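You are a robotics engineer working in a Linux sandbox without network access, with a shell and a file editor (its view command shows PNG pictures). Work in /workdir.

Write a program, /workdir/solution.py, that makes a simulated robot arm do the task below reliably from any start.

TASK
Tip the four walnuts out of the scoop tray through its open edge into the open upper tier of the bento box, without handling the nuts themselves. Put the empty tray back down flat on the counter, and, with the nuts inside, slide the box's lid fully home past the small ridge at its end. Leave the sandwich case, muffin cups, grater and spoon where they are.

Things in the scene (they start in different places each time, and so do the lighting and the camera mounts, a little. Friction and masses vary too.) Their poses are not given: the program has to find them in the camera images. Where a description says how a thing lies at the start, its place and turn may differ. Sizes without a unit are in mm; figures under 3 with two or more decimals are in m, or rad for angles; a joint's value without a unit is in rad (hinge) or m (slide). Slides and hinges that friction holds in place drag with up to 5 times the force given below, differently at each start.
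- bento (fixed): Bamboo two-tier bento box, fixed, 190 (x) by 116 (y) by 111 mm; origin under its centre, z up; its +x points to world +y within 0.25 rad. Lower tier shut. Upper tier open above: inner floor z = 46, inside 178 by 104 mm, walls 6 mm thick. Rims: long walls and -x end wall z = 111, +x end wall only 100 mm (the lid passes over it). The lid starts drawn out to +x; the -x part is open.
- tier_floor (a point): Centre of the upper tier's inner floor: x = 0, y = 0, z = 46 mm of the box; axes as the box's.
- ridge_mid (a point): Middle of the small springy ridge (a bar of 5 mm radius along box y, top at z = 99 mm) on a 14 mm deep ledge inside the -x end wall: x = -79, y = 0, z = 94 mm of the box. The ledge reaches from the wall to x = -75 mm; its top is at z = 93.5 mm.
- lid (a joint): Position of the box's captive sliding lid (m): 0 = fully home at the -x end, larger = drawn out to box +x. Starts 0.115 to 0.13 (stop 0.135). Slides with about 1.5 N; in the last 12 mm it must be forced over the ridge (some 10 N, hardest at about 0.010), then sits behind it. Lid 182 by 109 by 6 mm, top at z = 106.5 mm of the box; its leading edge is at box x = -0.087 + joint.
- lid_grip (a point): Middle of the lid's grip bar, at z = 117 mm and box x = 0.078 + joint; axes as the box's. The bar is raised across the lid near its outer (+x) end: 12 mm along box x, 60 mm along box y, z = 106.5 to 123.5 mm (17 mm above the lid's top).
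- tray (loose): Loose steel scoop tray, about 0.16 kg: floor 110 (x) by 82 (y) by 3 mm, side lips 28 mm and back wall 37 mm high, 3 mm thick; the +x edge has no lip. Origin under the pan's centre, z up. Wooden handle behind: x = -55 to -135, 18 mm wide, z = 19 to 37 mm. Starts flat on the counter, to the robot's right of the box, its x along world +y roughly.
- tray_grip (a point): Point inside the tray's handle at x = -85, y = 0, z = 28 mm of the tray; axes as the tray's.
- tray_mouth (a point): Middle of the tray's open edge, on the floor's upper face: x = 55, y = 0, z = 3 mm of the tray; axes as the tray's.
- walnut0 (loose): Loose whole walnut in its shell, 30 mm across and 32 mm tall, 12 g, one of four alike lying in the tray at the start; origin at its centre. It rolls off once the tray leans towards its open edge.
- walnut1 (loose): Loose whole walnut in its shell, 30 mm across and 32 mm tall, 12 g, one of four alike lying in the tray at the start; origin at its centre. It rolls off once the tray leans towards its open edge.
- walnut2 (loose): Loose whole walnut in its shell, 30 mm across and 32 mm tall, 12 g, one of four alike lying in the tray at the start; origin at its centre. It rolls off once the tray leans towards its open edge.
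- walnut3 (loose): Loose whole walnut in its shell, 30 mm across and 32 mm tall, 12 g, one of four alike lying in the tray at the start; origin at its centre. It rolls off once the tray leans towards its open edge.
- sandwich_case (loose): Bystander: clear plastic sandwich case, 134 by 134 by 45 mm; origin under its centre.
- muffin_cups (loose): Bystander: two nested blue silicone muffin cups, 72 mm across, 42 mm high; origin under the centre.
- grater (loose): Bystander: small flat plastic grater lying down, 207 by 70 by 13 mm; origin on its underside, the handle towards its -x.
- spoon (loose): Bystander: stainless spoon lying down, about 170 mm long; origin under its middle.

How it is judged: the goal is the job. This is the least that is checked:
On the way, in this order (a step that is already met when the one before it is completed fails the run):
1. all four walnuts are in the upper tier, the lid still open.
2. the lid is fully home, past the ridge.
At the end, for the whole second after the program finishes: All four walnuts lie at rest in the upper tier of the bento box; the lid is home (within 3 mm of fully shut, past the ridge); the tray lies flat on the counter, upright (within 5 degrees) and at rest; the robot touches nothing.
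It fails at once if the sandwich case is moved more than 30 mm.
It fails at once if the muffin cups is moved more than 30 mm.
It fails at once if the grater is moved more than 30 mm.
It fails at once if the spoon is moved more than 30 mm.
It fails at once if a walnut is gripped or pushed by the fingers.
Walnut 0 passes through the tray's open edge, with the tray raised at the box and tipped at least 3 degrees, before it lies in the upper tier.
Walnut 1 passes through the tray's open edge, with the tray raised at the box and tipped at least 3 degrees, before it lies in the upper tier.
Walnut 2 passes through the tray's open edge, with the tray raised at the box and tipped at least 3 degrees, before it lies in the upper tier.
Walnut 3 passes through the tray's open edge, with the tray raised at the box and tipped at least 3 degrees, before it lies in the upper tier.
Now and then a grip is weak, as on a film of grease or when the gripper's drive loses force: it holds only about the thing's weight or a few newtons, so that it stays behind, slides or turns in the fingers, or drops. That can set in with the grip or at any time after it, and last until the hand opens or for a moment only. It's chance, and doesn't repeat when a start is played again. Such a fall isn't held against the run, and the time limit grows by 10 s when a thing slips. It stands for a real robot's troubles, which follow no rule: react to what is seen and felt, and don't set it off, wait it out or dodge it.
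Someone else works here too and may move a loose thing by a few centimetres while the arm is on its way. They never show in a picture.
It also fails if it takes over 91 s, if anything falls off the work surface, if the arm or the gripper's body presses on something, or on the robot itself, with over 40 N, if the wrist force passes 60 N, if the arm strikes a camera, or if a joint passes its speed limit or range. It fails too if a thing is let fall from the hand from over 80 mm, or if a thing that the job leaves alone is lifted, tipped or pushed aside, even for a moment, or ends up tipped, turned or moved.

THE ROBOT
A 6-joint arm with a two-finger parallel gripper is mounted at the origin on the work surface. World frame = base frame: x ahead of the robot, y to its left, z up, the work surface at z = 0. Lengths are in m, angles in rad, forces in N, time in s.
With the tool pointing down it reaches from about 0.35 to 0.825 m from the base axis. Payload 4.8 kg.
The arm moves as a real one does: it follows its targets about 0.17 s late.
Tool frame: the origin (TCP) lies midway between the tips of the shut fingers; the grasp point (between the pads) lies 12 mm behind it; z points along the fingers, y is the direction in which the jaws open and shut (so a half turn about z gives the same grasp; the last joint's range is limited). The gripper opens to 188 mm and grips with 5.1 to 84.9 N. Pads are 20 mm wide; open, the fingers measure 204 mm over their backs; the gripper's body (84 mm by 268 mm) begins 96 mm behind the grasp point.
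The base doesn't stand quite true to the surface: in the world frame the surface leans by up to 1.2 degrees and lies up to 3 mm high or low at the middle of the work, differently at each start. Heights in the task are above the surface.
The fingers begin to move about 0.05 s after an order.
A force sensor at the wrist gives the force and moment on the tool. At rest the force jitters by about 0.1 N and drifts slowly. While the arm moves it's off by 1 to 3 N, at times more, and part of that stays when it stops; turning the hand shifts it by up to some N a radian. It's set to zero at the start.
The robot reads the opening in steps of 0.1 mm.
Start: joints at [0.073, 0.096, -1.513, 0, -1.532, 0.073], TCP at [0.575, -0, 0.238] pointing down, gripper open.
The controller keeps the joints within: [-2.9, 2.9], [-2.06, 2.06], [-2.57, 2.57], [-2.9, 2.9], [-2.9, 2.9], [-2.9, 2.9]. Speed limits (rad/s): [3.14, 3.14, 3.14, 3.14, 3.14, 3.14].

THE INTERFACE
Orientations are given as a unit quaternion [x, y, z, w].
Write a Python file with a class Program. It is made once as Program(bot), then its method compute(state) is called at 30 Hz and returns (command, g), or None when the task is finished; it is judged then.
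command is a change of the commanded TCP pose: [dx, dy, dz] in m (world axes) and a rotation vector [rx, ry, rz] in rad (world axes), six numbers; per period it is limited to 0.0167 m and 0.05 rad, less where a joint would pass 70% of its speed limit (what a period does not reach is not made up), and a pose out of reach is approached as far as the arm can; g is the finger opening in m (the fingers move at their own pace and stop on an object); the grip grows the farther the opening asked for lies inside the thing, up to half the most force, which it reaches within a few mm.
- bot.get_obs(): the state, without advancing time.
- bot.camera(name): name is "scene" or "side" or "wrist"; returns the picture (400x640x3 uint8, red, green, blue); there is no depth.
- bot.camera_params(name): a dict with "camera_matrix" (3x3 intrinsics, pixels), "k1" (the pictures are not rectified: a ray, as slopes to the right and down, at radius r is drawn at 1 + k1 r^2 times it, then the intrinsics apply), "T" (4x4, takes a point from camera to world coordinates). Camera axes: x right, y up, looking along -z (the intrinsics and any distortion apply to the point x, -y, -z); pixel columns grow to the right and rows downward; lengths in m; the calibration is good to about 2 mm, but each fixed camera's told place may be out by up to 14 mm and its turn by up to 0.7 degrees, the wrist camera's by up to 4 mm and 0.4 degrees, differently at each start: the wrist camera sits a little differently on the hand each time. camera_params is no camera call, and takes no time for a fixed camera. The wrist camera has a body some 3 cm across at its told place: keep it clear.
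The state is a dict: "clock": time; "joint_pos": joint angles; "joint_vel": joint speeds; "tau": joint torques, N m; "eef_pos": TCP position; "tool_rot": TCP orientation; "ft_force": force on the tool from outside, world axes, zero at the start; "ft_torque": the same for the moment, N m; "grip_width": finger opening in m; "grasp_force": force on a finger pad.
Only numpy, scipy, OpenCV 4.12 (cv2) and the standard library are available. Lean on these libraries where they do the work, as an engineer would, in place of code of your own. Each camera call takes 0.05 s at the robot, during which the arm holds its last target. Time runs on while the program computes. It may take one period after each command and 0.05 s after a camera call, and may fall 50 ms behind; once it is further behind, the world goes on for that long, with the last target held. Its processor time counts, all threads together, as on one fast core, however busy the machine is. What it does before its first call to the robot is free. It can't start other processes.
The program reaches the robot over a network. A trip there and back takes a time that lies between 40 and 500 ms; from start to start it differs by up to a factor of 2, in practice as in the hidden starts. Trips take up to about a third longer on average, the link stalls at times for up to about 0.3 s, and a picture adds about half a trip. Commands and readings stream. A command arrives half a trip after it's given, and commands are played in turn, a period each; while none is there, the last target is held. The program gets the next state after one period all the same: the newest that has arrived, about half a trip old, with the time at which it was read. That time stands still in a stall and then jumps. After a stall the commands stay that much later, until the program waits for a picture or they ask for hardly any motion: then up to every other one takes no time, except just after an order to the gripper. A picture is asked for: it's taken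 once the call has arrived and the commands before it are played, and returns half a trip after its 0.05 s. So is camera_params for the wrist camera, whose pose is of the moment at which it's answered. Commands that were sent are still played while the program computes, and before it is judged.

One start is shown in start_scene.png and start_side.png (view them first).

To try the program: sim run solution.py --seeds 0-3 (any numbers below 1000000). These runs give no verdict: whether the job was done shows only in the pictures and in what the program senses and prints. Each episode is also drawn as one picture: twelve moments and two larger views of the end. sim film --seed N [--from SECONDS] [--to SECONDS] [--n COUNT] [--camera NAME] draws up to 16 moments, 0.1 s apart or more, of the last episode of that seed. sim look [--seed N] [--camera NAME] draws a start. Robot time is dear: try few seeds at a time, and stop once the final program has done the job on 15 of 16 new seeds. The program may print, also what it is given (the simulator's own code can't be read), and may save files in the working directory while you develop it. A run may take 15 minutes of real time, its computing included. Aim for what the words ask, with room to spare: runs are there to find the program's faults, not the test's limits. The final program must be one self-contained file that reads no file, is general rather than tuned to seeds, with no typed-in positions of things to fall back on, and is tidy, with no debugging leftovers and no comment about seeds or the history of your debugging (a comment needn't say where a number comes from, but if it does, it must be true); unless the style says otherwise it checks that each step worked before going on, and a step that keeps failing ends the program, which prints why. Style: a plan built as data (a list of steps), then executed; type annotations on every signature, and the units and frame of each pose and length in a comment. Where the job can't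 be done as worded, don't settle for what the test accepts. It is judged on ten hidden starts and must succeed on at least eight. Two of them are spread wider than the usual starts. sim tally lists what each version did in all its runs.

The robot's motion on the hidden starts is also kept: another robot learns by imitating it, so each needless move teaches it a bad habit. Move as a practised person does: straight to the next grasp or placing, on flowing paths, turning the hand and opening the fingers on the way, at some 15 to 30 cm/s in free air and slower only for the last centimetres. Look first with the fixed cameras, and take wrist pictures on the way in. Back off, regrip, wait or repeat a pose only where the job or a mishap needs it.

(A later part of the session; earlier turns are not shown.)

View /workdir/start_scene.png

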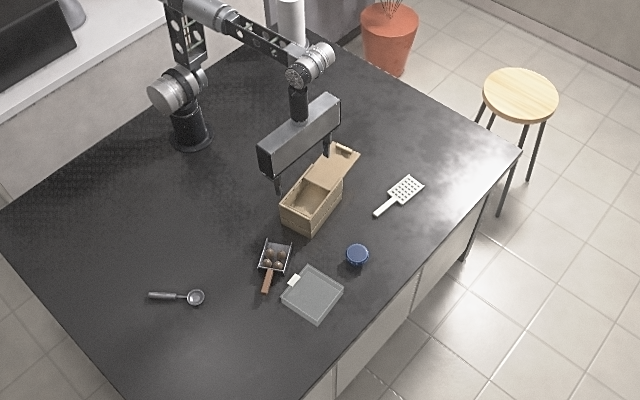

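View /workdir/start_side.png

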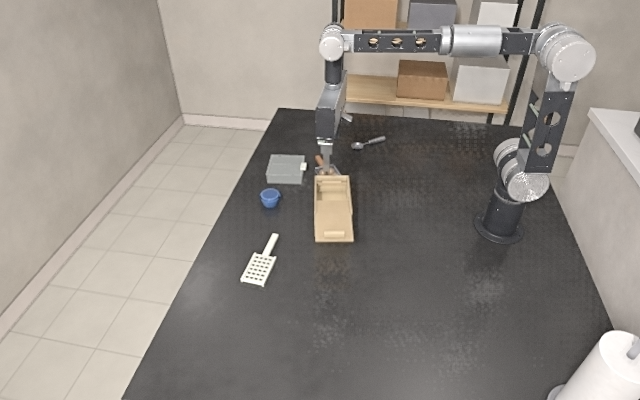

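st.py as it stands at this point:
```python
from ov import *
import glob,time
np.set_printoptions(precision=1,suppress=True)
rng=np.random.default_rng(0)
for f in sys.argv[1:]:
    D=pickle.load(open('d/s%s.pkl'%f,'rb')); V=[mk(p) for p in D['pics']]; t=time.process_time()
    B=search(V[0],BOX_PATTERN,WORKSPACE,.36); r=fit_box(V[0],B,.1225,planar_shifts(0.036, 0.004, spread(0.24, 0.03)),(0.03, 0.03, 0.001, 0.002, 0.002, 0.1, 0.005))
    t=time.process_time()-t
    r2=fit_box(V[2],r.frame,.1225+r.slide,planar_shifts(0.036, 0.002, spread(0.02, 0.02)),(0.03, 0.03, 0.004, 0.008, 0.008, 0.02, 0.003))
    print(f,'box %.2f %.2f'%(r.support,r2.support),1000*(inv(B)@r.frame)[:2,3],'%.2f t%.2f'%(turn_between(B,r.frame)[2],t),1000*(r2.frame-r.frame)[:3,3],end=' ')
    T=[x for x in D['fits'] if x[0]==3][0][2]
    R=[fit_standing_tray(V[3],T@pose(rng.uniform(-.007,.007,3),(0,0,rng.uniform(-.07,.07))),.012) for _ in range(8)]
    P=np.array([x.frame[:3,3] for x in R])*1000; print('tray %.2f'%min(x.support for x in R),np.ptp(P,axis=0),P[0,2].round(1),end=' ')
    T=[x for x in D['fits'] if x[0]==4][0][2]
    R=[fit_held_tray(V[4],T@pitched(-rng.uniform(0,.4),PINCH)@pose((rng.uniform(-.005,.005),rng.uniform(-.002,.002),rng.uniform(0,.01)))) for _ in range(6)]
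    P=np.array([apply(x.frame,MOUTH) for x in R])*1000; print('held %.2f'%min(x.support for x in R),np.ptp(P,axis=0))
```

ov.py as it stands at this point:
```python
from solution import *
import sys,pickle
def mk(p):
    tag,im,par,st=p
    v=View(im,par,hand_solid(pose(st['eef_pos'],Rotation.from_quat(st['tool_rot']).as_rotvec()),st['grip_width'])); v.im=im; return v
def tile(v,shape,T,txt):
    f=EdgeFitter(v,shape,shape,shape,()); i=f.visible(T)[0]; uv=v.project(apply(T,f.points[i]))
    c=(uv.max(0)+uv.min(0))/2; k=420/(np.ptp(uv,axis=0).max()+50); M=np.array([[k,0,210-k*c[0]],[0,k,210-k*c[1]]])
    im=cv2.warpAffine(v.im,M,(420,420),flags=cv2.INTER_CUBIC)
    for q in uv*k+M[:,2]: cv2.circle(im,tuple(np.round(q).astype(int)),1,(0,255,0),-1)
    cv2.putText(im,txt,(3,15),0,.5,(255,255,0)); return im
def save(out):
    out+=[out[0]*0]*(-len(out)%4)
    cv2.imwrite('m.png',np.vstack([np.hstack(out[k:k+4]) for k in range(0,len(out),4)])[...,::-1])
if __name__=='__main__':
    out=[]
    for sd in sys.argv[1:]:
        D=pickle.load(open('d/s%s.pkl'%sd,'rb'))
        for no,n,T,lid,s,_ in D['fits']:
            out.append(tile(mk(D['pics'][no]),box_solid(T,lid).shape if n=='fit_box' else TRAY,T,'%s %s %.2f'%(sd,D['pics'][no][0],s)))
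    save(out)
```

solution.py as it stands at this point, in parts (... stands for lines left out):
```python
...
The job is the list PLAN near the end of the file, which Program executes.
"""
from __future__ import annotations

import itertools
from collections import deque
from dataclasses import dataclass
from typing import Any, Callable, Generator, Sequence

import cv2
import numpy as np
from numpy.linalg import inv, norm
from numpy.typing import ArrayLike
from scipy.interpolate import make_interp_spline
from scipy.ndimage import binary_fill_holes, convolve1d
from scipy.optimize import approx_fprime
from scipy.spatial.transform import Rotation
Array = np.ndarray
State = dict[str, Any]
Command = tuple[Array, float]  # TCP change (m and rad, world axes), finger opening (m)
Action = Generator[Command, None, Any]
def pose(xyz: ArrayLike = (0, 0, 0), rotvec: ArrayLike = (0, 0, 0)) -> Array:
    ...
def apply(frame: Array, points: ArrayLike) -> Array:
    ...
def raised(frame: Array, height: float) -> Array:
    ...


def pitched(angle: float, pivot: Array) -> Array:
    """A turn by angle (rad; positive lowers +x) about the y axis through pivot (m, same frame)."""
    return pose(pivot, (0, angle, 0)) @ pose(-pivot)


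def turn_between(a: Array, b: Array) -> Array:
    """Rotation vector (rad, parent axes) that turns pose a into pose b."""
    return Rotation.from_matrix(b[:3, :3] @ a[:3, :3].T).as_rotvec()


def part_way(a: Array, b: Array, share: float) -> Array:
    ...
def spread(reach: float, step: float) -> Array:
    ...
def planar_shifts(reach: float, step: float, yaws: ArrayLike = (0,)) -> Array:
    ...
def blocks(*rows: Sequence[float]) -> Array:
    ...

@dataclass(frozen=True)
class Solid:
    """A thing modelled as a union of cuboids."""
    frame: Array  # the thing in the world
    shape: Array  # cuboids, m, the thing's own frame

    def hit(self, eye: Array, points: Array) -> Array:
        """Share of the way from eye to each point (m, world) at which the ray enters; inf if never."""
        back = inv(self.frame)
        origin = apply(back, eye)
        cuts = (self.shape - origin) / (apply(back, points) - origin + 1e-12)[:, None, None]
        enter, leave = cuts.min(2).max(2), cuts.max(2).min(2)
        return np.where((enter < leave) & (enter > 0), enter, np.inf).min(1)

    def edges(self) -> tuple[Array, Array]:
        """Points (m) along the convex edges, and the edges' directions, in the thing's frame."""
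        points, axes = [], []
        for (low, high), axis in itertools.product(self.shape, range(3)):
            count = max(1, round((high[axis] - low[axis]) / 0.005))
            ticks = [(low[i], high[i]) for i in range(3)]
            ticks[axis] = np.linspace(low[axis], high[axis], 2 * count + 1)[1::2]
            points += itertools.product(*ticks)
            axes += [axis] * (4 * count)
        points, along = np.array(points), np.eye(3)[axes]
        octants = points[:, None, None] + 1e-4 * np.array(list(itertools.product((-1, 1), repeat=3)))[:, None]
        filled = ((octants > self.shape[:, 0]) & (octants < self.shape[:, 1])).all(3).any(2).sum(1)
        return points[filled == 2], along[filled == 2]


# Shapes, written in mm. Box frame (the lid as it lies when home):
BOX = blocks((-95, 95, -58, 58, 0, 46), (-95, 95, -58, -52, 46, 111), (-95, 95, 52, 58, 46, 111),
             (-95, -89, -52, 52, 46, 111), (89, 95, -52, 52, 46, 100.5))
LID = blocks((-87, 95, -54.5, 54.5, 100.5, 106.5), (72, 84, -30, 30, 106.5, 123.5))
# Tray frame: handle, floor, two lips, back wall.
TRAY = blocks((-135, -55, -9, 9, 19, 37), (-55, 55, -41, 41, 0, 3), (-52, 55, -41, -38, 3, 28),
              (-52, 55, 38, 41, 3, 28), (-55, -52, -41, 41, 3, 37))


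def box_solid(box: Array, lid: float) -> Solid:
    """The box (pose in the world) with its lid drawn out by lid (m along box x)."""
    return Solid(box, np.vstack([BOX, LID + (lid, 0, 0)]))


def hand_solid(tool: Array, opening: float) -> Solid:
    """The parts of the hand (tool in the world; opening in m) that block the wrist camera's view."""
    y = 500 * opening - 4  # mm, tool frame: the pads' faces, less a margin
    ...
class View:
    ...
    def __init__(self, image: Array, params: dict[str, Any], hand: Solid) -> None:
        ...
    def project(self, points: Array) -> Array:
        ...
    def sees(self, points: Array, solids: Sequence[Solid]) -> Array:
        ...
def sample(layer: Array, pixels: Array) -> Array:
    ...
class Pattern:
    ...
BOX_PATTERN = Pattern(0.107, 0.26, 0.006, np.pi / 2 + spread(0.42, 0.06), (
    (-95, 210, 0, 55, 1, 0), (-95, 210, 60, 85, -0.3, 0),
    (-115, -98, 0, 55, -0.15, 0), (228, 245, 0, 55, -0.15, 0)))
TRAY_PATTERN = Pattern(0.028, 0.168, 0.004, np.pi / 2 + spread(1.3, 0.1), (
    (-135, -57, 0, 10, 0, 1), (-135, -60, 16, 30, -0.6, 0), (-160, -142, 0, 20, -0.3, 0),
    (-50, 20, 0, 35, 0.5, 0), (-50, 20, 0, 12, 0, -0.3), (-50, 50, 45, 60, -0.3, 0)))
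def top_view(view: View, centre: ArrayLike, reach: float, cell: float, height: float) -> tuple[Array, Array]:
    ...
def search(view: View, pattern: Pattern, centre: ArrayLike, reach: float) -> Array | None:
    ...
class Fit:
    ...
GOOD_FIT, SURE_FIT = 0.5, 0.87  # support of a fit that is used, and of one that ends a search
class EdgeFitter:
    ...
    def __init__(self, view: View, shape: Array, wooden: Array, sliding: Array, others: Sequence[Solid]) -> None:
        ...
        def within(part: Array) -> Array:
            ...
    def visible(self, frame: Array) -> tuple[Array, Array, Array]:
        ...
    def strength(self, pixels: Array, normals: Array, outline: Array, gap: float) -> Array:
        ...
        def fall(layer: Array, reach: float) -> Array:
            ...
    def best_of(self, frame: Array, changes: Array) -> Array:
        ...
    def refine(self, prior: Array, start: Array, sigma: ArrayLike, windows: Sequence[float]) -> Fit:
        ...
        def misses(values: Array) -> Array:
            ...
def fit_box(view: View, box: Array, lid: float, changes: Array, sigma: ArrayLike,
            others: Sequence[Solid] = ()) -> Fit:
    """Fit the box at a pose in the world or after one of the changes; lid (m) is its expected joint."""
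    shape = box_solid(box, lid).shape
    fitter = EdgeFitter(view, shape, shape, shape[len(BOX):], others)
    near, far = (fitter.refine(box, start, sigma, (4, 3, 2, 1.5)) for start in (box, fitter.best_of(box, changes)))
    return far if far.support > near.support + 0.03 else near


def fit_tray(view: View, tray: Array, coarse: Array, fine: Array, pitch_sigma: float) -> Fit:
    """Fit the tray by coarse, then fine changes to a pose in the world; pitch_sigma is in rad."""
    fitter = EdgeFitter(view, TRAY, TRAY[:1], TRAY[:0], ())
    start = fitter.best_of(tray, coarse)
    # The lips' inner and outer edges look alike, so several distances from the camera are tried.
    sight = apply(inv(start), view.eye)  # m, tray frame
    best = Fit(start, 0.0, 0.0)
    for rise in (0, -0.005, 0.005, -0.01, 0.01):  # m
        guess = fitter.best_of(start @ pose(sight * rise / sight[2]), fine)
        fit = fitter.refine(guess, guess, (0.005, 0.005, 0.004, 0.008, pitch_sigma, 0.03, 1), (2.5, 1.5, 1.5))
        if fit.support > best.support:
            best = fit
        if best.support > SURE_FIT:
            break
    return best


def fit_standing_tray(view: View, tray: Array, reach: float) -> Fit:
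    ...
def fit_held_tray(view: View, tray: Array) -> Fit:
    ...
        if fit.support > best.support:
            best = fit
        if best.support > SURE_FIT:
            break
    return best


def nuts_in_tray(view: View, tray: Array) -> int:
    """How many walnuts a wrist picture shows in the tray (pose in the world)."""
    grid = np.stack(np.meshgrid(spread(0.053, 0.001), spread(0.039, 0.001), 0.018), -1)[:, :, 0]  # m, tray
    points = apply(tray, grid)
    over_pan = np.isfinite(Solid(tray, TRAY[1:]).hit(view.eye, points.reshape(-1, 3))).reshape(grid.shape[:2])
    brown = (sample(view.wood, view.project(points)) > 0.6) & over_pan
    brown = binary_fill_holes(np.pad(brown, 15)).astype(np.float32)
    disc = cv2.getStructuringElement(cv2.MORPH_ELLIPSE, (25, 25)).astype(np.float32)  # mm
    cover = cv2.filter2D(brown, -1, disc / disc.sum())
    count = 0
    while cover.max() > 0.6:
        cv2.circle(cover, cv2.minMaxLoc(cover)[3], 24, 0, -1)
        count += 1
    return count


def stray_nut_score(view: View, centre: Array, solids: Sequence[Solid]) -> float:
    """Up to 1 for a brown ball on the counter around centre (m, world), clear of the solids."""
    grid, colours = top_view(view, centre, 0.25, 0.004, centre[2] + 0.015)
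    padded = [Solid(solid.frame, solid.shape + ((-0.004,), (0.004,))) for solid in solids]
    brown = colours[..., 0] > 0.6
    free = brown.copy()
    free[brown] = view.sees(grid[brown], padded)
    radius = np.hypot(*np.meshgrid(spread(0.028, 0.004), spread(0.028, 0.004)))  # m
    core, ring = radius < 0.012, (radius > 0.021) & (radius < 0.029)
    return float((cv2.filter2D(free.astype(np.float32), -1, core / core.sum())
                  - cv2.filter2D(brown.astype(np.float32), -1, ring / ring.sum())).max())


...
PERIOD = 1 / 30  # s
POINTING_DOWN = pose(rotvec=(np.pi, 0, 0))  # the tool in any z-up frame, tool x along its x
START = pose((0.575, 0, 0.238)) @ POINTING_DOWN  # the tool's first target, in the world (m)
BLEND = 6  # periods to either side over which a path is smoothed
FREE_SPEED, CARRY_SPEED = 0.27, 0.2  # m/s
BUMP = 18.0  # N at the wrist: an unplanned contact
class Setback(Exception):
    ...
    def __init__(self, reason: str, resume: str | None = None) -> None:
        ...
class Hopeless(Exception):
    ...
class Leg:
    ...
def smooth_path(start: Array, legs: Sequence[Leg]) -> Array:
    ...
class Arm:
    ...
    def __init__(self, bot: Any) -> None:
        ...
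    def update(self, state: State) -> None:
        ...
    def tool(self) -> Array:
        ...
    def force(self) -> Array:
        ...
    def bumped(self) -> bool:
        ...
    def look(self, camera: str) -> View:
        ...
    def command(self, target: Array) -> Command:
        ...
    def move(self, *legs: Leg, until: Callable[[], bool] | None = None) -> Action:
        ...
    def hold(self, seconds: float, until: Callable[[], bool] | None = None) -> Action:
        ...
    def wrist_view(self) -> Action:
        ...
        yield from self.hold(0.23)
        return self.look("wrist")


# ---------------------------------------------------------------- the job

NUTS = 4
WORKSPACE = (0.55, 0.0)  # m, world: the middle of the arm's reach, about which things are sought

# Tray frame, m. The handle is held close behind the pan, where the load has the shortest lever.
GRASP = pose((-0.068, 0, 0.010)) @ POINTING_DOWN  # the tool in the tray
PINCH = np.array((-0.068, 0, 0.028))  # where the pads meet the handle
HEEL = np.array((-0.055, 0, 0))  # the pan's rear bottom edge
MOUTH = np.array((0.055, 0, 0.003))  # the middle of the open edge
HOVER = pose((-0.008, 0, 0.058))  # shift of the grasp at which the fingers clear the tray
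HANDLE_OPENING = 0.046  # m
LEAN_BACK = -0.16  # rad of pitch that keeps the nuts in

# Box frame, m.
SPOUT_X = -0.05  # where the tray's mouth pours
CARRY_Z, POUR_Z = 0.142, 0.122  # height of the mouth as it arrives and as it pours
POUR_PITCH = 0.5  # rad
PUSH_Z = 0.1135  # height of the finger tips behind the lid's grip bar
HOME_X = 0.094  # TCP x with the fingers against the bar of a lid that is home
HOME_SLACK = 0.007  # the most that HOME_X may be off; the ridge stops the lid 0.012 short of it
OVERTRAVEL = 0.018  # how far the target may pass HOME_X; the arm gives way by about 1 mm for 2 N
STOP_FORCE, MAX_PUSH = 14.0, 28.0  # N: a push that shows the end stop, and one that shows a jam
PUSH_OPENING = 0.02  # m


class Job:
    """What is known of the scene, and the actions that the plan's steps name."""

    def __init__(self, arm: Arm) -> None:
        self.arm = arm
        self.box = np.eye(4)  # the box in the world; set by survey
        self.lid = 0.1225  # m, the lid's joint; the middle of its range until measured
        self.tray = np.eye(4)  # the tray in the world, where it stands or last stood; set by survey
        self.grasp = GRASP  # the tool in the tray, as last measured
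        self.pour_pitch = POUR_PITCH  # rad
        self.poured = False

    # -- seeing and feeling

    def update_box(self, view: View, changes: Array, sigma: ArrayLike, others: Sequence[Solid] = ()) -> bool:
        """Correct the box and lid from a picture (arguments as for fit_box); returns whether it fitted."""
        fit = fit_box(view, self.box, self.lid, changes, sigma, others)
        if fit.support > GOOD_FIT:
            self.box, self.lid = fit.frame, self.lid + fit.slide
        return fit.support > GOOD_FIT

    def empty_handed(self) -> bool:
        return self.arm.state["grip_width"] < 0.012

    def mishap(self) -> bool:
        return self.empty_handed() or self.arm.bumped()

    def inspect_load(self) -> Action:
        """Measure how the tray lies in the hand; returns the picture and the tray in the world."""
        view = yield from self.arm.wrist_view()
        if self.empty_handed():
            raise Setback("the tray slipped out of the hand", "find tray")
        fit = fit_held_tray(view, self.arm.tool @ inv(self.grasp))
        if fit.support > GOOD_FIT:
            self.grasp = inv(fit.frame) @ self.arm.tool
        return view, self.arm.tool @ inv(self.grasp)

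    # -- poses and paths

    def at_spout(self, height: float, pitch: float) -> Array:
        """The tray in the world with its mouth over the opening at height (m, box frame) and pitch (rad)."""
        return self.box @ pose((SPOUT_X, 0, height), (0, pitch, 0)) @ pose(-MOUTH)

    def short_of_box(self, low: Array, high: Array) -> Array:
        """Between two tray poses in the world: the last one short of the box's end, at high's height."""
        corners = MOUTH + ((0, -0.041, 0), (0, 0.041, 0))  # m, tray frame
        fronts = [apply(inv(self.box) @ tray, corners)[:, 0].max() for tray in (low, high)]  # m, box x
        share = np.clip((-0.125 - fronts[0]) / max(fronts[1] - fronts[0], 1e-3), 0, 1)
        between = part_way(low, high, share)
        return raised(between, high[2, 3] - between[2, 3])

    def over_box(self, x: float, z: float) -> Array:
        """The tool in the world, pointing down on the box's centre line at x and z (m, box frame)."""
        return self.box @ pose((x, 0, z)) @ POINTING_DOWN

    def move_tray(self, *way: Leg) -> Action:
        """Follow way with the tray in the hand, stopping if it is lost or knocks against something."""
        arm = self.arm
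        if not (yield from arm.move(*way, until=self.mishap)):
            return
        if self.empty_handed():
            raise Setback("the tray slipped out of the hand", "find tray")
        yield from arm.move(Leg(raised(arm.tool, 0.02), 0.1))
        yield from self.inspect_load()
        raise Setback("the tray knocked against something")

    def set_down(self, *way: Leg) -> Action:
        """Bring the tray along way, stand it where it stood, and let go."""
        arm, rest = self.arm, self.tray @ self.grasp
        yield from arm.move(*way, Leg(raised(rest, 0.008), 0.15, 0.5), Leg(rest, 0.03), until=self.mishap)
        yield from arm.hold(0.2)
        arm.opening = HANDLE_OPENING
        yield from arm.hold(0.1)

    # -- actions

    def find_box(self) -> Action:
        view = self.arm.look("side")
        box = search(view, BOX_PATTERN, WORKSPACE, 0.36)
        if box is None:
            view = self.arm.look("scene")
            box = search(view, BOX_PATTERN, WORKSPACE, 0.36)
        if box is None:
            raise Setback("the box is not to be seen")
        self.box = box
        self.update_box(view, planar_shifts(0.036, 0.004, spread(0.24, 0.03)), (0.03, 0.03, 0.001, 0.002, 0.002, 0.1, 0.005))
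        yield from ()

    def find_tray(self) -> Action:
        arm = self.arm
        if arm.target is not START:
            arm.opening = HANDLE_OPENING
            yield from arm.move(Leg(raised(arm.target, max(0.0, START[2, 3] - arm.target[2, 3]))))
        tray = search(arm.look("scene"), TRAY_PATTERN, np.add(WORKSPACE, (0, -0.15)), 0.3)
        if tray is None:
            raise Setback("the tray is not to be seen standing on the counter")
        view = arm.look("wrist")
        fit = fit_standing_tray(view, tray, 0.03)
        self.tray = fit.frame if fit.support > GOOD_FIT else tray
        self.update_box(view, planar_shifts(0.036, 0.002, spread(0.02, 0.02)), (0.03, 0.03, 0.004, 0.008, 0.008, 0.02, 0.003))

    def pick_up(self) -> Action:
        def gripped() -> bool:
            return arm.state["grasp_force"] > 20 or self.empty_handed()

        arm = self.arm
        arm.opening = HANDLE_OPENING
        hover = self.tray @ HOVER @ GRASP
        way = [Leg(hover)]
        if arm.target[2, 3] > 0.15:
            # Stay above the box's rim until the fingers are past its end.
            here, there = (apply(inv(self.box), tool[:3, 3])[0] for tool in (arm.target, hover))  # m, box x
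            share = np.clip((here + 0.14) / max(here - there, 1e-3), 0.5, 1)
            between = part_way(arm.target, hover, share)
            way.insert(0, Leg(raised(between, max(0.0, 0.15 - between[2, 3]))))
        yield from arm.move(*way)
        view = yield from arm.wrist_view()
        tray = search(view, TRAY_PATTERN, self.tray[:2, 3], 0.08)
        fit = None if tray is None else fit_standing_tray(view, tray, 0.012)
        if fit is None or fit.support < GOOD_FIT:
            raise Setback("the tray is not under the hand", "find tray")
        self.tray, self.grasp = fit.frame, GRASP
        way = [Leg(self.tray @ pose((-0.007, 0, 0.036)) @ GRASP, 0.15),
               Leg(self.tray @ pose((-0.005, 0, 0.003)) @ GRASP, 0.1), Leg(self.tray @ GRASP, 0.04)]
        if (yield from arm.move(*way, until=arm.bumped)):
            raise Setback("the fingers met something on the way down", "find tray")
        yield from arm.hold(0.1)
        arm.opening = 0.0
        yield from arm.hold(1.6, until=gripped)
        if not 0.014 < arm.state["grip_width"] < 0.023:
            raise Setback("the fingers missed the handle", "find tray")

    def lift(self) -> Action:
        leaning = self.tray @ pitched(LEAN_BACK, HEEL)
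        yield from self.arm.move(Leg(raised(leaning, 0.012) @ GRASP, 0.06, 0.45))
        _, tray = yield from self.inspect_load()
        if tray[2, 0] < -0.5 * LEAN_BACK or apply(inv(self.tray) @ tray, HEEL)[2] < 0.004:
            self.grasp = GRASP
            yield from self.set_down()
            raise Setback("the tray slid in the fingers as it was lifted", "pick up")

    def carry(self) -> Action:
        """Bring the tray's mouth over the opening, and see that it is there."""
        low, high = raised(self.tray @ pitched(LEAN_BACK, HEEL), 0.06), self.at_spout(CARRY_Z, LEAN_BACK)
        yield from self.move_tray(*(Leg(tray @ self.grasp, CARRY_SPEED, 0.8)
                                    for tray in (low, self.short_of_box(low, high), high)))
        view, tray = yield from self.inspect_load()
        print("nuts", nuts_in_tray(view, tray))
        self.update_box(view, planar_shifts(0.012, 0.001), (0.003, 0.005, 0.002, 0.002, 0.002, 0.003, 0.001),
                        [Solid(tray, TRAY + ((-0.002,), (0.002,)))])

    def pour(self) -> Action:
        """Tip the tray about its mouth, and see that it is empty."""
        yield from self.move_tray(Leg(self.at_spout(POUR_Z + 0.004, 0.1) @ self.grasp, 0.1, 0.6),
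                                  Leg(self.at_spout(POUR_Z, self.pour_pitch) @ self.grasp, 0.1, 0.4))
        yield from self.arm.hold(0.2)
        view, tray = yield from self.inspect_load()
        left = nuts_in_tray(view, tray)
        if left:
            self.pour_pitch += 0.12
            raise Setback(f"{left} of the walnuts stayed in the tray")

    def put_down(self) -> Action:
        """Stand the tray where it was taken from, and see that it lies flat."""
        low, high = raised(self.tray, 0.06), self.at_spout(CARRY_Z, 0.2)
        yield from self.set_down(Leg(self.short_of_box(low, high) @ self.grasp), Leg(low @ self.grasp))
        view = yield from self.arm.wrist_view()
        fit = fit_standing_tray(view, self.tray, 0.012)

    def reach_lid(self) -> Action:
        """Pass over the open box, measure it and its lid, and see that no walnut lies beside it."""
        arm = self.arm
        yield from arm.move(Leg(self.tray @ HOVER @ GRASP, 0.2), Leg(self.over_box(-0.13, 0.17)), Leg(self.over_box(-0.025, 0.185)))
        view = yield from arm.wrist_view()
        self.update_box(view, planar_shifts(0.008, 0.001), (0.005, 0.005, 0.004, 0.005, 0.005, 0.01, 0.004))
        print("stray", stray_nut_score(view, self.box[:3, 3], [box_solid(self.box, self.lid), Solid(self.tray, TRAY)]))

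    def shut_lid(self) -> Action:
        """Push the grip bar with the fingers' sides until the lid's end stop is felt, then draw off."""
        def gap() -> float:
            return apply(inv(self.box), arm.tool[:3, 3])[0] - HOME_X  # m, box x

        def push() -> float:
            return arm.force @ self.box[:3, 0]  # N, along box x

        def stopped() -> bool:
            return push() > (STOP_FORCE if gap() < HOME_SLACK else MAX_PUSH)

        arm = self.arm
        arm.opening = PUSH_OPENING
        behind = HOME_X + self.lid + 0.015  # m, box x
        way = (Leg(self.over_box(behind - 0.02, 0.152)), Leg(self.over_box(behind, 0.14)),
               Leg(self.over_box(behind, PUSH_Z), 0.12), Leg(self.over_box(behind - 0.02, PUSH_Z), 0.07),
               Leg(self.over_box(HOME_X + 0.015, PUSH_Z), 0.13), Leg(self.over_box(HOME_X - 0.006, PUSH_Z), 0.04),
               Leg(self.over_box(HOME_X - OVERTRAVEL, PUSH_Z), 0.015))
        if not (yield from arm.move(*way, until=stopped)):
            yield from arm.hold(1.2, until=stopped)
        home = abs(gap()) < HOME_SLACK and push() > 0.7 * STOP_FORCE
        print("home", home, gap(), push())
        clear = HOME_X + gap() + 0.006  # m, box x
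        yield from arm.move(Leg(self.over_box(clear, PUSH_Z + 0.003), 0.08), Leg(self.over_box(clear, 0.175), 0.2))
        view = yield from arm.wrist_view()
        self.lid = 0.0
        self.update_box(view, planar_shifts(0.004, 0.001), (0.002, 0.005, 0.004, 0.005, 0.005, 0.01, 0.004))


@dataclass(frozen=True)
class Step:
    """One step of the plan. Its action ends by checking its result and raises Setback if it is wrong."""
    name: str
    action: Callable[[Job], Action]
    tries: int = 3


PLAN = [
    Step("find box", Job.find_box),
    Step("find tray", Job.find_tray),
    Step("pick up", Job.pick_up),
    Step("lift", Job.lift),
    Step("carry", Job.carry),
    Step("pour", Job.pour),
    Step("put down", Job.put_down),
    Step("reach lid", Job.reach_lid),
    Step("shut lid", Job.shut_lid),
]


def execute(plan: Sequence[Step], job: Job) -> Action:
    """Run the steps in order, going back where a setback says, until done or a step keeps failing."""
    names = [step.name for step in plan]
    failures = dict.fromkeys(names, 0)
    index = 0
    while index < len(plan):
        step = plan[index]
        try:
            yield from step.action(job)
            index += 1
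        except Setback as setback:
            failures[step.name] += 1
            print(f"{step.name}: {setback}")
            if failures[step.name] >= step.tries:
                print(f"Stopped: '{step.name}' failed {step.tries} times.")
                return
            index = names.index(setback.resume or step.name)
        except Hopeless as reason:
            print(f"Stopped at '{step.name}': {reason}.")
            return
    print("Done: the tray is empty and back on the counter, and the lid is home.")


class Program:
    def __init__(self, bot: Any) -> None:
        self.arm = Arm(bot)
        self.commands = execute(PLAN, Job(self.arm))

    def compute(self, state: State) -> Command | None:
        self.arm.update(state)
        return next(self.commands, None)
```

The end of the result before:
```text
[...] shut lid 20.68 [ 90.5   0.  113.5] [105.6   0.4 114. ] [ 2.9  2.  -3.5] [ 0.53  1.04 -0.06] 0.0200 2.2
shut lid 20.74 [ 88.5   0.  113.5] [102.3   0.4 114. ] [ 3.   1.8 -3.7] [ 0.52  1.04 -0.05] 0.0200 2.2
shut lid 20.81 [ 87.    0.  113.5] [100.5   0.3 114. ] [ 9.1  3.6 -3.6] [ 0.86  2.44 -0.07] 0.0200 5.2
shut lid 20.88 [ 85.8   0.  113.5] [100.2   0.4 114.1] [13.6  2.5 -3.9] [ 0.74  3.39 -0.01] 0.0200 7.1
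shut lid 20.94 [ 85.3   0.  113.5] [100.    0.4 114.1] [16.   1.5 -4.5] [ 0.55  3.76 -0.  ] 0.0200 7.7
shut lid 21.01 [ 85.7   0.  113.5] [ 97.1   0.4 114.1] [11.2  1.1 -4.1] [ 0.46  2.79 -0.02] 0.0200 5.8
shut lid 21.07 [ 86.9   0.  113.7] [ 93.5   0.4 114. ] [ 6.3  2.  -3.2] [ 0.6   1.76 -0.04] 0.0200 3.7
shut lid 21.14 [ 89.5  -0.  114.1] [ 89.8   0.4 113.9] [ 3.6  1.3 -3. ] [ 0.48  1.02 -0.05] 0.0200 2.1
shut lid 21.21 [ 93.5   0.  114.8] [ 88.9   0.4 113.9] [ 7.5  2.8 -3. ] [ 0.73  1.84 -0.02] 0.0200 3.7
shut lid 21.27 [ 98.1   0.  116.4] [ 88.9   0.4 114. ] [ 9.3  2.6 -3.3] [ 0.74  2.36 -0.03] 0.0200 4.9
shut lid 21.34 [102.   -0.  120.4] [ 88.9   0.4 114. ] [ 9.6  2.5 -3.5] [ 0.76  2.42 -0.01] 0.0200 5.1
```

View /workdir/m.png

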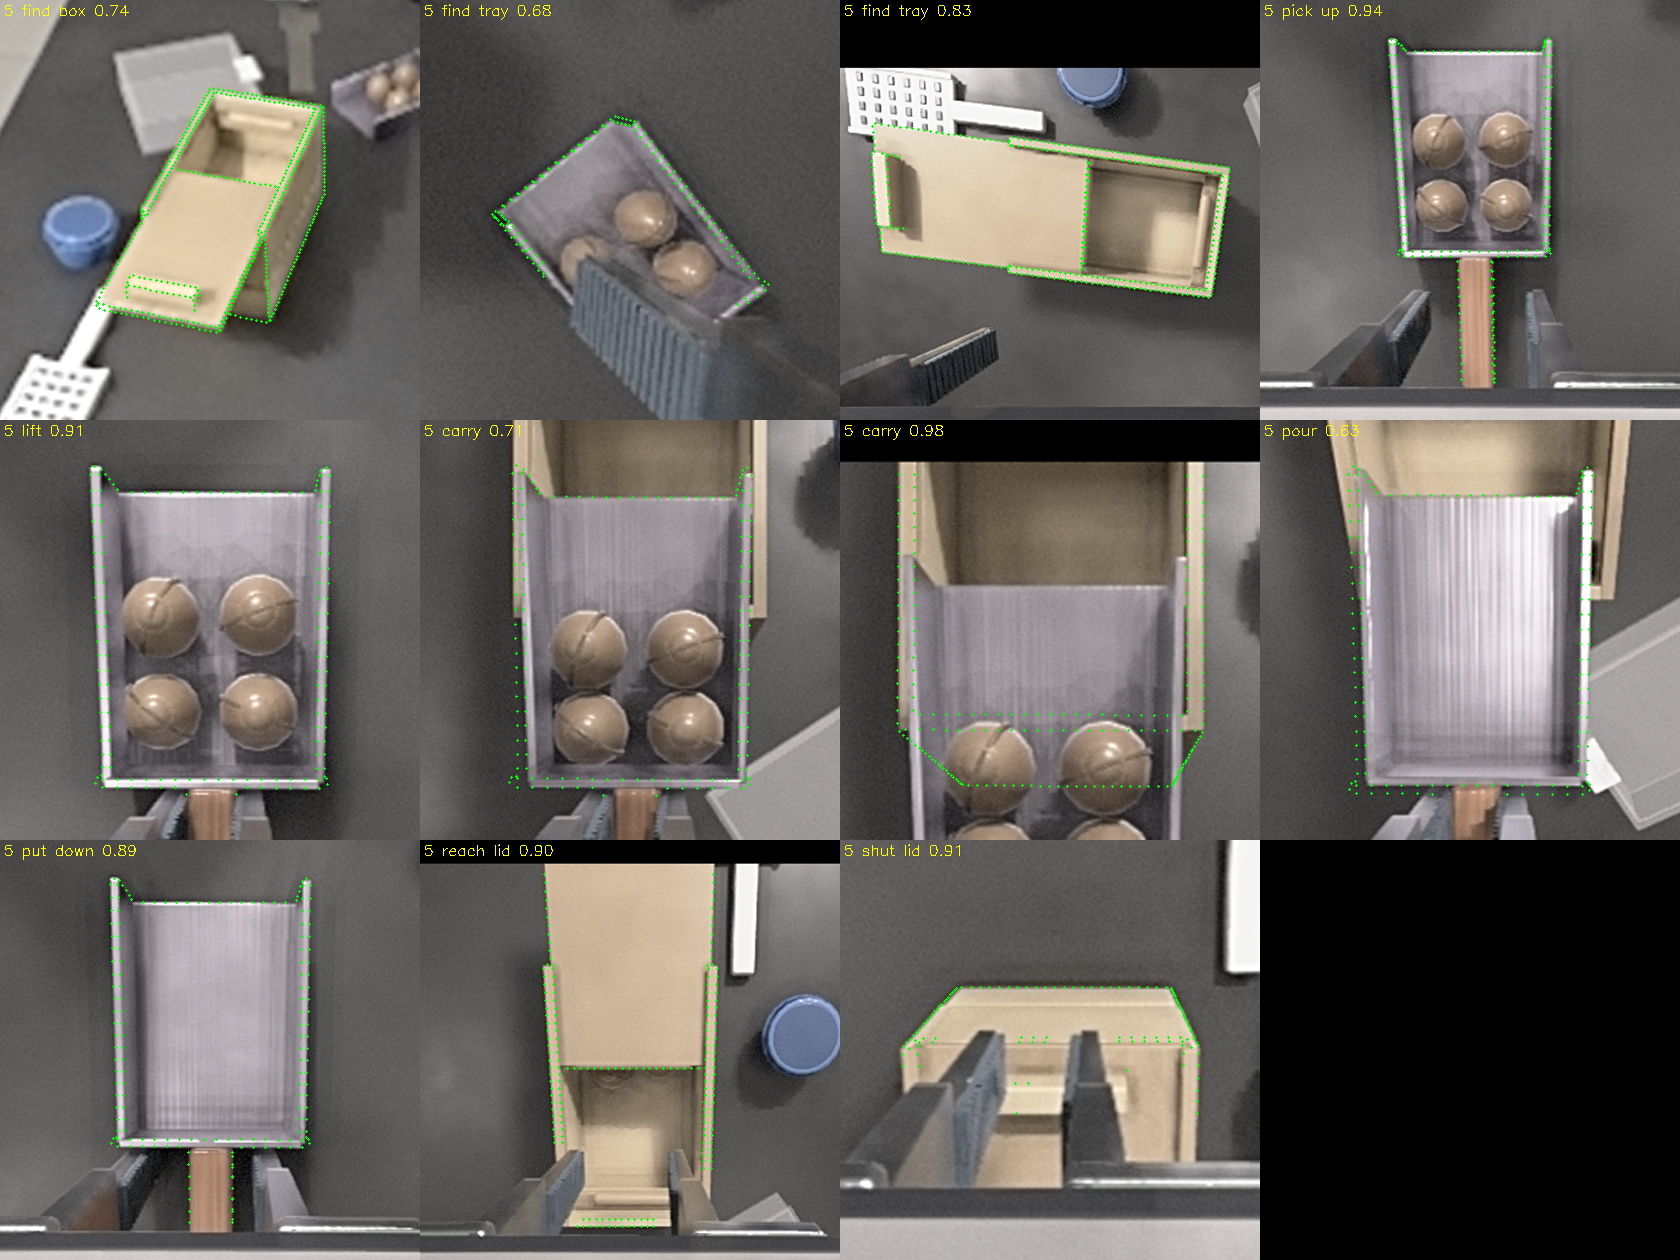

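```bash
cd /workdir; python3 - <<'E'
s=open('solution.py').read()
def rep(a,b):
    global s
    assert s.count(a)==1,a
    s=s.replace(a,b)
a=s.index("def fit_tray("); b=s.index('def nuts_in_tray')
s=s[:a]+'''def best_tray_fit(fitter: EdgeFitter, guesses: Iterable[Array], sigma: ArrayLike) -> Fit:
    """Refine guesses (tray in the world), likeliest first; a later one has to be clearly better."""
    best = None
    for guess in guesses:
        fit = fitter.refine(guess, guess, sigma, (2.5, 1.5, 1.5))
        if best is None or fit.support > best.support + 0.04:
            best = fit
        if best.support > SURE_FIT:
            break
    return best


def fit_standing_tray(view: View, tray: Array, reach: float) -> Fit:
    """Fit the tray on the counter within reach (m) of a pose in the world."""
    fitter = EdgeFitter(view, TRAY, TRAY[:1], TRAY[:0], ())
    start = fitter.best_of(raised(levelled(tray), -tray[2, 3]), planar_shifts(reach, reach / 10, spread(0.09, 0.03)))
    # The lips' inner and outer edges look alike, so several heights (m) on the line of sight are tried.
    sight = apply(inv(start), view.eye)  # m, tray frame
    nearby = planar_shifts(0.004, 0.001, spread(0.03, 0.015))
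    guesses = (fitter.best_of(start @ pose(sight * rise / sight[2]), nearby)
               for rise in (0, -0.005, 0.005, -0.01, 0.01))
    return best_tray_fit(fitter, guesses, (0.005, 0.005, 0.004, 0.008, 0.008, 0.03, 1))


def fit_held_tray(view: View, tray: Array) -> Fit:
    """Fit the tray in the hand, expected at a pose in the world; it may have turned or slid."""
    def changes(pitches: ArrayLike, xs: ArrayLike, ys: ArrayLike, z: float) -> Array:
        rows = np.stack(np.meshgrid(pitches, xs, ys, z), -1).reshape(-1, 4)  # rad and m, tray frame
        return pose(PINCH + rows[:, 1:], rows[:, :1] * (0, 1, 0)) @ pose(-PINCH)

    def guesses() -> Iterable[Array]:
        yield tray
        nearby = changes(spread(0.1, 0.02), spread(0.004, 0.001), spread(0.005, 0.001), 0)
        yield fitter.best_of(tray, nearby)
        for sag in (0, 0.004, 0.008, 0.013, 0.019):  # m
            slips = changes(np.arange(-0.2, 1.0, 0.025), spread(0.015, 0.0015), spread(0.002, 0.002), -sag)
            yield fitter.best_of(fitter.best_of(tray, slips), nearby)

    fitter = EdgeFitter(view, TRAY, TRAY[:1], TRAY[:0], ())
    return best_tray_fit(fitter, guesses(), (0.005, 0.003, 0.002, 0.005, 0.04, 0.01, 1))


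'''+s[b:]
rep('Generator, Sequence','Generator, Iterable, Sequence')
rep('0.5, 0.87','0.5, 0.85')
rep('''def turn_between(''','''def levelled(frame: Array) -> Array:
    """A pose in the world with its place and heading kept, and its z axis upright."""
    return pose(frame[:3, 3], (0, 0, np.arctan2(frame[1, 0], frame[0, 0])))


def turn_between(''')
rep('''(-55, -52, -41, 41, 3, 37))
''','''(-55, -52, -41, 41, 3, 37))
# Points in m, tray frame.
PINCH = np.array((-0.066, 0, 0.028))  # where the pads meet the handle
HEEL = np.array((-0.055, 0, 0))  # the pan's rear bottom edge
MOUTH = np.array((0.055, 0, 0.003))  # the middle of the open edge
''')
a=s.index("NUTS = 4"); b=s.index('def execute(')
s=s[:a]+'''WORKSPACE = (0.55, 0.0)  # m, world: the middle of the arm's reach, about which things are sought

# The handle is held right behind the pan, where the load has the shortest lever.
GRASP = pose((PINCH[0], 0, 0.010)) @ POINTING_DOWN  # the tool in the tray (m)
HOVER = pose((-0.01, 0, 0.058)) @ GRASP  # the tool in the tray (m), the fingers clear above it
HANDLE_OPENING = 0.046  # m
FIRM_GRIP = 25.0  # N on a pad
LIFT_PITCH, CARRY_PITCH, POUR_PITCH = -0.16, -0.22, 0.5  # rad of the tray; positive is mouth down

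# Lengths in m, box frame.
SPOUT_X = -0.05  # where the tray's mouth pours
CARRY_Z, POUR_Z = 0.148, 0.122  # height of the mouth as it arrives and as it pours
PUSH_Z = 0.1135  # height of the finger tips behind the lid's grip bar
HOME_X = 0.094  # TCP x with the fingers against the bar of a lid that is home
OVERTRAVEL = 0.018  # how far the target may pass HOME_X; the arm gives way by about 1 mm for 2 N
PUSH_OPENING = 0.02  # m
STOP_FORCE = 11.0  # N: more than the lid's drag
MAX_PUSH = 24.0  # N: more than the ridge takes


class Job:
    """What is known of the scene, and the actions that the plan's steps name."""

    def __init__(self, arm: Arm) -> None:
        self.arm = arm
        self.box: Array | None = None  # the box in the world
        self.lid = 0.1225  # m, the lid's joint; the middle of its starting range until measured
        self.tray: Array | None = None  # the tray in the world, where it stands or last stood
        self.grasp = GRASP  # the tool in the tray, as last measured
        self.firm = True  # whether the grip was firm at that time
        self.poured = False
        self.pour_pitch = POUR_PITCH  # rad
        self.max_push = MAX_PUSH  # N

    # -- seeing and feeling

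    def update_box(self, view: View, changes: Array, sigma: ArrayLike, others: Sequence[Solid] = ()) -> bool:
        """Correct the box and lid from a picture (arguments as for fit_box); returns whether it fitted."""
        fit = fit_box(view, self.box, self.lid, changes, sigma, others)
        if fit.support > GOOD_FIT:
            self.box, self.lid = fit.frame, self.lid + fit.slide
        return fit.support > GOOD_FIT

    def empty_handed(self) -> bool:
        return self.arm.state["grip_width"] < 0.012  # m

    def grip_is_firm(self) -> bool:
        return self.arm.state["grasp_force"] > FIRM_GRIP

    def mishap(self) -> bool:
        return self.empty_handed() or self.arm.bumped() or (self.firm and not self.grip_is_firm())

    def inspect_load(self) -> Action:
        """Measure how the tray lies in the hand; returns the picture and the tray in the world."""
        view = yield from self.arm.wrist_view()
        if self.empty_handed():
            raise Setback("the tray slipped out of the hand", "check tray" if self.poured else "find tray")
        fit = fit_held_tray(view, self.arm.tool @ inv(self.grasp))
        if fit.support > GOOD_FIT:
            self.grasp = inv(fit.frame) @ self.arm.tool
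        self.firm = self.grip_is_firm()
        return view, self.arm.tool @ inv(self.grasp)

    # -- poses and paths

    def at_spout(self, height: float, pitch: float) -> Array:
        """The tray in the world with its mouth over the opening at height (m, box frame) and pitch (rad)."""
        return self.box @ pose((SPOUT_X, 0, height), (0, pitch, 0)) @ pose(-MOUTH)

    def short_of_box(self, low: Array, high: Array) -> Array:
        """Between two tray poses in the world: the last one short of the box's end, at high's height."""
        corners = MOUTH + ((0, -0.041, 0), (0, 0.041, 0))  # m, tray frame
        fronts = [apply(inv(self.box) @ tray, corners)[:, 0].max() for tray in (low, high)]  # m, box x
        between = part_way(low, high, np.clip((-0.125 - fronts[0]) / max(fronts[1] - fronts[0], 1e-3), 0, 1))
        return raised(between, high[2, 3] - between[2, 3])

    def past_rim(self, low: Array, high: Array) -> Array:
        """Between two tool poses in the world: where the bare fingers have to be above the box's rim."""
        xs = [apply(inv(self.box), tool[:3, 3])[0] for tool in (low, high)]  # m, box x
        between = part_way(low, high, np.clip((-0.14 - xs[0]) / max(xs[1] - xs[0], 1e-3), 0, 1))
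        return raised(between, max(0.0, self.box[2, 3] + 0.15 - between[2, 3]))

    def over_box(self, x: float, z: float) -> Array:
        """The tool in the world, pointing down on the box's centre line at x and z (m, box frame)."""
        return self.box @ pose((x, 0, z)) @ POINTING_DOWN

    def move_tray(self, *way: Leg) -> Action:
        """Follow way with the tray in the hand; at a mishap, stop and see how the tray now lies."""
        arm = self.arm
        if (yield from arm.move(*way, until=self.mishap)):
            knocked = arm.bumped()
            if knocked:
                yield from arm.move(Leg(raised(arm.tool, 0.02)))
            yield from self.inspect_load()
            raise Setback("the tray knocked against something" if knocked else "the grip went slack")

    def landing(self) -> tuple[Leg, Leg]:
        """The last legs of a path that stands the tray where it stood."""
        rest = self.tray @ self.grasp  # the tool in the world
        return Leg(raised(rest, 0.01), 0.15, 0.5), Leg(rest, 0.03)

    def let_go(self) -> Action:
        yield from self.arm.hold(0.17)
        self.arm.opening = HANDLE_OPENING

    # -- actions

    def find_box(self) -> Action:
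        """Find the box and its lid with a fixed camera."""
        yield from self.arm.hold(PERIOD)
        for camera in ("side", "scene"):
            view = self.arm.look(camera)
            self.box = search(view, BOX_PATTERN, WORKSPACE, 0.36)
            if self.box is not None and self.update_box(view, planar_shifts(0.036, 0.004, spread(0.3, 0.03)),
                                                        (0.03, 0.03, 0.001, 0.002, 0.002, 0.1, 0.005)):
                return
        raise Setback("the box is not to be seen")

    def find_tray(self) -> Action:
        """Find the tray with a fixed camera; after a mishap, first lift the hand out of the way."""
        arm = self.arm
        if self.tray is not None:
            arm.opening = HANDLE_OPENING
            upright = levelled(arm.target) @ POINTING_DOWN
            yield from arm.move(Leg(raised(upright, START[2, 3] - upright[2, 3])))
        for camera in ("scene", "side"):
            tray = search(arm.look(camera), TRAY_PATTERN, np.add(WORKSPACE, (0, -0.15)), 0.3)
            if tray is not None:
                self.tray = tray
                return
        raise Setback("the tray is not to be seen standing on the counter")

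    def correct_poses(self) -> Action:
        """Take the fixed cameras' errors out of both poses, as far as the wrist camera sees them."""
        yield from self.arm.hold(PERIOD)
        view = self.arm.look("wrist")
        fit = fit_standing_tray(view, self.tray, 0.03)
        if fit.support > GOOD_FIT:
            self.tray = fit.frame
        self.update_box(view, planar_shifts(0.036, 0.002, spread(0.02, 0.02)),
                        (0.03, 0.03, 0.004, 0.008, 0.008, 0.02, 0.003))

    def reach_tray(self) -> Action:
        """Bring the open fingers over the handle."""
        arm, hover = self.arm, self.tray @ HOVER
        arm.opening = HANDLE_OPENING
        if (yield from arm.move(Leg(self.past_rim(hover, arm.target)), Leg(hover), until=arm.bumped)):
            raise Setback("the hand met something on its way", "find tray")

    def grasp_tray(self) -> Action:
        """See where the tray is now, close the fingers on its handle, and feel that they hold it."""
        arm = self.arm
        view = yield from arm.wrist_view()
        tray = search(view, TRAY_PATTERN, self.tray[:2, 3], 0.08)
        fit = fit_standing_tray(view, self.tray if tray is None else tray, 0.012)
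        if fit.support < GOOD_FIT:
            raise Setback("the tray is not under the hand", "find tray")
        self.tray, self.grasp = fit.frame, GRASP
        x, y, z = apply(inv(self.tray), arm.target[:3, 3]) - GRASP[:3, 3]  # m from the grasp, tray axes
        way = [Leg(self.tray @ GRASP, 0.04)]
        if z > 0.03:
            way[:0] = (Leg(self.tray @ pose((-0.01, 0, 0.05 if np.hypot(x, y) > 0.02 else 0.038)) @ GRASP, 0.15),
                       Leg(self.tray @ pose((-0.008, 0, 0.003)) @ GRASP, 0.1))
        if (yield from arm.move(*way, until=arm.bumped)):
            raise Setback("the fingers met something on the way down", "find tray")
        yield from arm.hold(0.1)
        arm.opening = 0.0
        yield from arm.hold(1.4, until=lambda: self.grip_is_firm() or self.empty_handed())
        if not 0.014 < arm.state["grip_width"] < 0.023:  # m
            raise Setback("the fingers missed the handle", "find tray")

    def lift_tray(self) -> Action:
        """Lean the tray back off the counter, and see that it came along before the nuts are at stake."""
        arm = self.arm
        yield from arm.move(Leg(raised(self.tray @ pitched(LIFT_PITCH, HEEL), 0.012) @ GRASP, 0.06, 0.45))
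        yield from self.inspect_load()
        turned, sagged = abs(turn_between(GRASP, self.grasp)[1]), self.grasp[2, 3] - GRASP[2, 3]  # rad, m
        if turned > 0.06 or sagged > 0.006 or not self.firm:
            yield from arm.move(self.landing()[1])
            yield from self.let_go()
            raise Setback("the grip is too weak to carry the tray", "grasp tray")

    def carry(self) -> Action:
        """Bring the tray's mouth over the opening, and measure tray and box there in one picture."""
        here = self.arm.target @ inv(self.grasp)  # the tray in the world
        low = raised(levelled(here), max(0.0, self.tray[2, 3] + 0.075 - here[2, 3])) @ pose(rotvec=(0, CARRY_PITCH, 0))
        high = self.at_spout(CARRY_Z, CARRY_PITCH)
        yield from self.move_tray(*(Leg(tray @ self.grasp, CARRY_SPEED, 0.8)
                                    for tray in (low, self.short_of_box(low, high), high)))
        view, tray = yield from self.inspect_load()
        self.update_box(view, planar_shifts(0.02, 0.001), (0.003, 0.005, 0.002, 0.002, 0.002, 0.003, 0.001),
                        [Solid(tray, TRAY).grown(0.002)])

    def pour(self) -> Action:
        """Tip the tray about its mouth, and see that it is empty."""
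        arm = self.arm
        way = [Leg(self.at_spout(POUR_Z, self.pour_pitch) @ self.grasp, 0.1, 0.4)]
        if (arm.target @ inv(self.grasp))[2, 0] > 0:  # still leaning back
            way.insert(0, Leg(self.at_spout(POUR_Z + 0.006, 0.05) @ self.grasp, 0.1, 0.6))
        yield from self.move_tray(*way)
        yield from arm.hold(0.13)
        view, tray = yield from self.inspect_load()
        left = nuts_in_tray(view, tray)
        if left:
            self.pour_pitch += 0.1
            raise Setback(f"{left} of the walnuts stayed in the tray")
        self.poured = True

    def put_down(self) -> Action:
        """Stand the tray where it was taken from."""
        low, high = raised(self.tray, 0.06), raised(self.arm.target @ inv(self.grasp), 0.01)
        way = (self.short_of_box(low, high), low) if high[2, 3] > low[2, 3] else ()
        yield from self.move_tray(*(Leg(tray @ self.grasp) for tray in way), *self.landing())
        yield from self.let_go()

    def check_tray(self) -> Action:
        """See that the tray stands on the counter: under the hand or, after a fall, elsewhere."""
        view = yield from self.arm.wrist_view()
        fit = fit_standing_tray(view, self.tray, 0.015)
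        if fit.support > GOOD_FIT and fit.frame[2, 2] > np.cos(0.07):  # rad
            self.tray = fit.frame
        else:
            yield from self.find_tray()

    def reach_lid(self) -> Action:
        """Pass over the open box, measure it and its lid, and see that no walnut lies beside it."""
        arm = self.arm
        arm.opening = HANDLE_OPENING
        lookout = self.over_box(-0.025, 0.185)
        clear = raised(arm.target @ pose((-0.008, 0, 0)), max(0.0, self.tray[2, 3] + 0.068 - arm.target[2, 3]))
        yield from arm.move(Leg(clear, 0.2), Leg(self.past_rim(clear, lookout)), Leg(lookout))
        view = yield from arm.wrist_view()
        if not self.update_box(view, planar_shifts(0.024, 0.0015), (0.008, 0.008, 0.004, 0.005, 0.005, 0.01, 0.004)):
            raise Setback("the box is not to be seen under the hand")
        if stray_nut_score(view, self.box[:3, 3], [box_solid(self.box, self.lid), Solid(self.tray, TRAY)]) > 0.7:
            raise Hopeless("a walnut lies on the counter, and it may not be handled")

    def shut_lid(self) -> Action:
        """Push the grip bar with the fingers' sides until the lid's end stop is felt, then draw off."""
        def gap() -> float:
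            return apply(inv(self.box), arm.tool[:3, 3])[0] - HOME_X  # m along box x

        def push() -> float:
            return arm.force @ self.box[:3, 0]  # N along box x

        def stopped() -> bool:
            # The ridge holds the lid 12 mm out, so resistance within 3 mm of home is the end stop.
            return push() > (STOP_FORCE if gap() < 0.003 else self.max_push) or arm.force[2] > BUMP

        arm = self.arm
        arm.opening = PUSH_OPENING
        behind = HOME_X + self.lid + 0.017  # m, box x
        course = ((behind - 0.02, 0.152, FREE_SPEED), (behind, 0.14, FREE_SPEED), (behind, PUSH_Z, 0.12),
                  (behind - 0.022, PUSH_Z, 0.07), (HOME_X + min(0.015, self.lid - 0.005), PUSH_Z, 0.13),
                  (HOME_X - 0.004, PUSH_Z, 0.04), (HOME_X - OVERTRAVEL, PUSH_Z, 0.014))  # box x, z (m), m/s
        if not (yield from arm.move(*(Leg(self.over_box(x, z), speed) for x, z, speed in course), until=stopped)):
            yield from arm.hold(1.2, until=stopped)
        short, resisted = gap(), push() > STOP_FORCE
        clear = HOME_X + short + 0.006  # m, box x
        yield from arm.move(Leg(self.over_box(clear, PUSH_Z + 0.003), 0.08), Leg(self.over_box(clear, 0.16), 0.2))
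        if not resisted:
            raise Setback("the lid's end stop was not felt")
        if short > 0.007:
            self.lid, self.max_push = short, self.max_push + 4
            raise Setback(f"the lid stuck {1000 * short:.0f} mm short of home")


@dataclass(frozen=True)
class Step:
    """One step of the plan; its action raises Setback if what it sees or feels is wrong."""
    name: str
    action: Callable[[Job], Action]
    tries: int = 3


PLAN = [
    Step("find box", Job.find_box),
    Step("find tray", Job.find_tray),
    Step("correct poses", Job.correct_poses),
    Step("reach tray", Job.reach_tray),
    Step("grasp tray", Job.grasp_tray),
    Step("lift tray", Job.lift_tray, tries=4),
    Step("carry", Job.carry),
    Step("pour", Job.pour, tries=4),
    Step("put down", Job.put_down),
    Step("check tray", Job.check_tray, tries=2),
    Step("reach lid", Job.reach_lid, tries=2),
    Step("shut lid", Job.shut_lid),
]


'''+s[b:]
rep('''    def hit(self''','''    def grown(self, margin: float) -> Solid:
        """The same solid, larger by margin (m) on every side."""
        return Solid(self.frame, self.shape + ((-margin,), (margin,)))

    def hit(self''')
rep('''    padded = [Solid(solid.frame, solid.shape + ((-0.004,), (0.004,))) for solid in solids]
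''','')
rep('grid[brown], padded)','grid[brown], [solid.grown(0.004) for solid in solids])')
open('solution.py','w').write(s)
E
cat >> devtail.py <<'E'
_sn=stray_nut_score
def stray_nut_score(*a):
    r=_sn(*a); print('stray %.2f'%r); return r
_c0=Program.compute
def _c2(s,st):
    c=_c0(s,st)
    if c is None:
        w=[(l[0],round(l[1]['clock'],1)) for l in _L['log'] if l[0] in('lift tray','carry','pour','put down') and l[3]==0 and l[1]['grasp_force']<25]
        if w: print('WEAK',w[0],w[-1])
        P=[(1000*(apply(inv(l[4]),l[1]['eef_pos'])[0]-HOME_X),l[1]['ft_force']@l[4][:3,0]) for l in _L['log'] if l[0]=='shut lid' and l[1]['eef_pos'][2]<.135]
        if P:
            P=np.array(P); m=P[:,0].min(); r=P[P[:,0]>m+4]; k=r[:,1].argmax(); print('LID end %.1f mm, %.0f N; ridge %.1f mm before, %.0f N'%(m,P[P[:,0]<m+1,1].max(),r[k,0]-m,r[k,1]))
        print('F',{t:round(float(max(norm(l[1]['ft_force']) for l in _L['log'] if l[0]==t))) for t in dict.fromkeys(l[0] for l in _L['log'][3:])})
    return c
Program.compute=_c2
E
python3 -m pyflakes solution.py; OMP_NUM_THREADS=1 python3 st.py 0 1 2 3 4 5 6 7 | sed 's/.*tray/tray/'
python3 - <<'E'
from ov import *
D=pickle.load(open('d/s5.pkl','rb')); V=[mk(p) for p in D['pics']]
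G=inv([x for x in D['fits'] if x[0]==4][0][2])@V[4].hand.frame
for i in (5,6):
    r=fit_held_tray(V[i],V[i].hand.frame@inv(G)); G=inv(r.frame)@V[i].hand.frame; print(r.support,G[:3,3],turn_between(GRASP,G))
T=[x for x in D['fits'] if x[0]==7][0][2]; print(search(V[7],TRAY_PATTERN,T[:2,3],.08),T)
E
```

```text
tray 0.91 [0.  0.  0.1] 2.7 held 0.94 [0. 0. 0.]
tray 0.92 [0.  0.  0.1] 1.4 held 0.94 [0.1 0.  0. ]
tray 0.91 [0.  0.  0.1] -2.6 held 0.94 [0. 0. 0.]
tray 0.90 [0.  0.1 0.1] -2.5 held 0.69 [ 2.5  4.4 11.2]
tray 0.93 [0.  0.  0.1] 1.2 held 0.66 [ 1.9  2.4 12.2]
tray 0.94 [0.  0.  0.1] -5.1 held 0.91 [0.  0.  0.1]
tray 0.95 [0.  0.  0.1] 7.4 held 0.91 [0.  0.  0.1]
tray 0.94 [0. 0. 0.] -1.8 held 0.70 [ 2.6  4.4 11.5]
0.8082191780821918 [-0.06949184  0.00192823  0.01267656] [-0.00012834 -0.08467224  0.00175959]
0.8287671232876712 [-0.06912441  0.0019317   0.01314602] [-0.00076571 -0.10443457  0.00359802]
[[ 0.71735609 -0.69670671  0.          0.54405808]
 [ 0.69670671  0.71735609  0.         -0.18095038]
 [ 0.          0.          1.          0.        ]
 [ 0.          0.          0.          1.        ]] [[ 7.44699912e-01 -6.67399449e-01  1.29305864e-04  5.32058084e-01]
 [ 6.67381262e-01  7.44678159e-01 -7.52929448e-03 -1.96950382e-01]
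 [ 4.92875573e-03  5.69336124e-03  9.99971646e-01 -4.58232994e-03]
 [ 0.00000000e+00  0.00000000e+00  0.00000000e+00  1.00000000e+00]]
```

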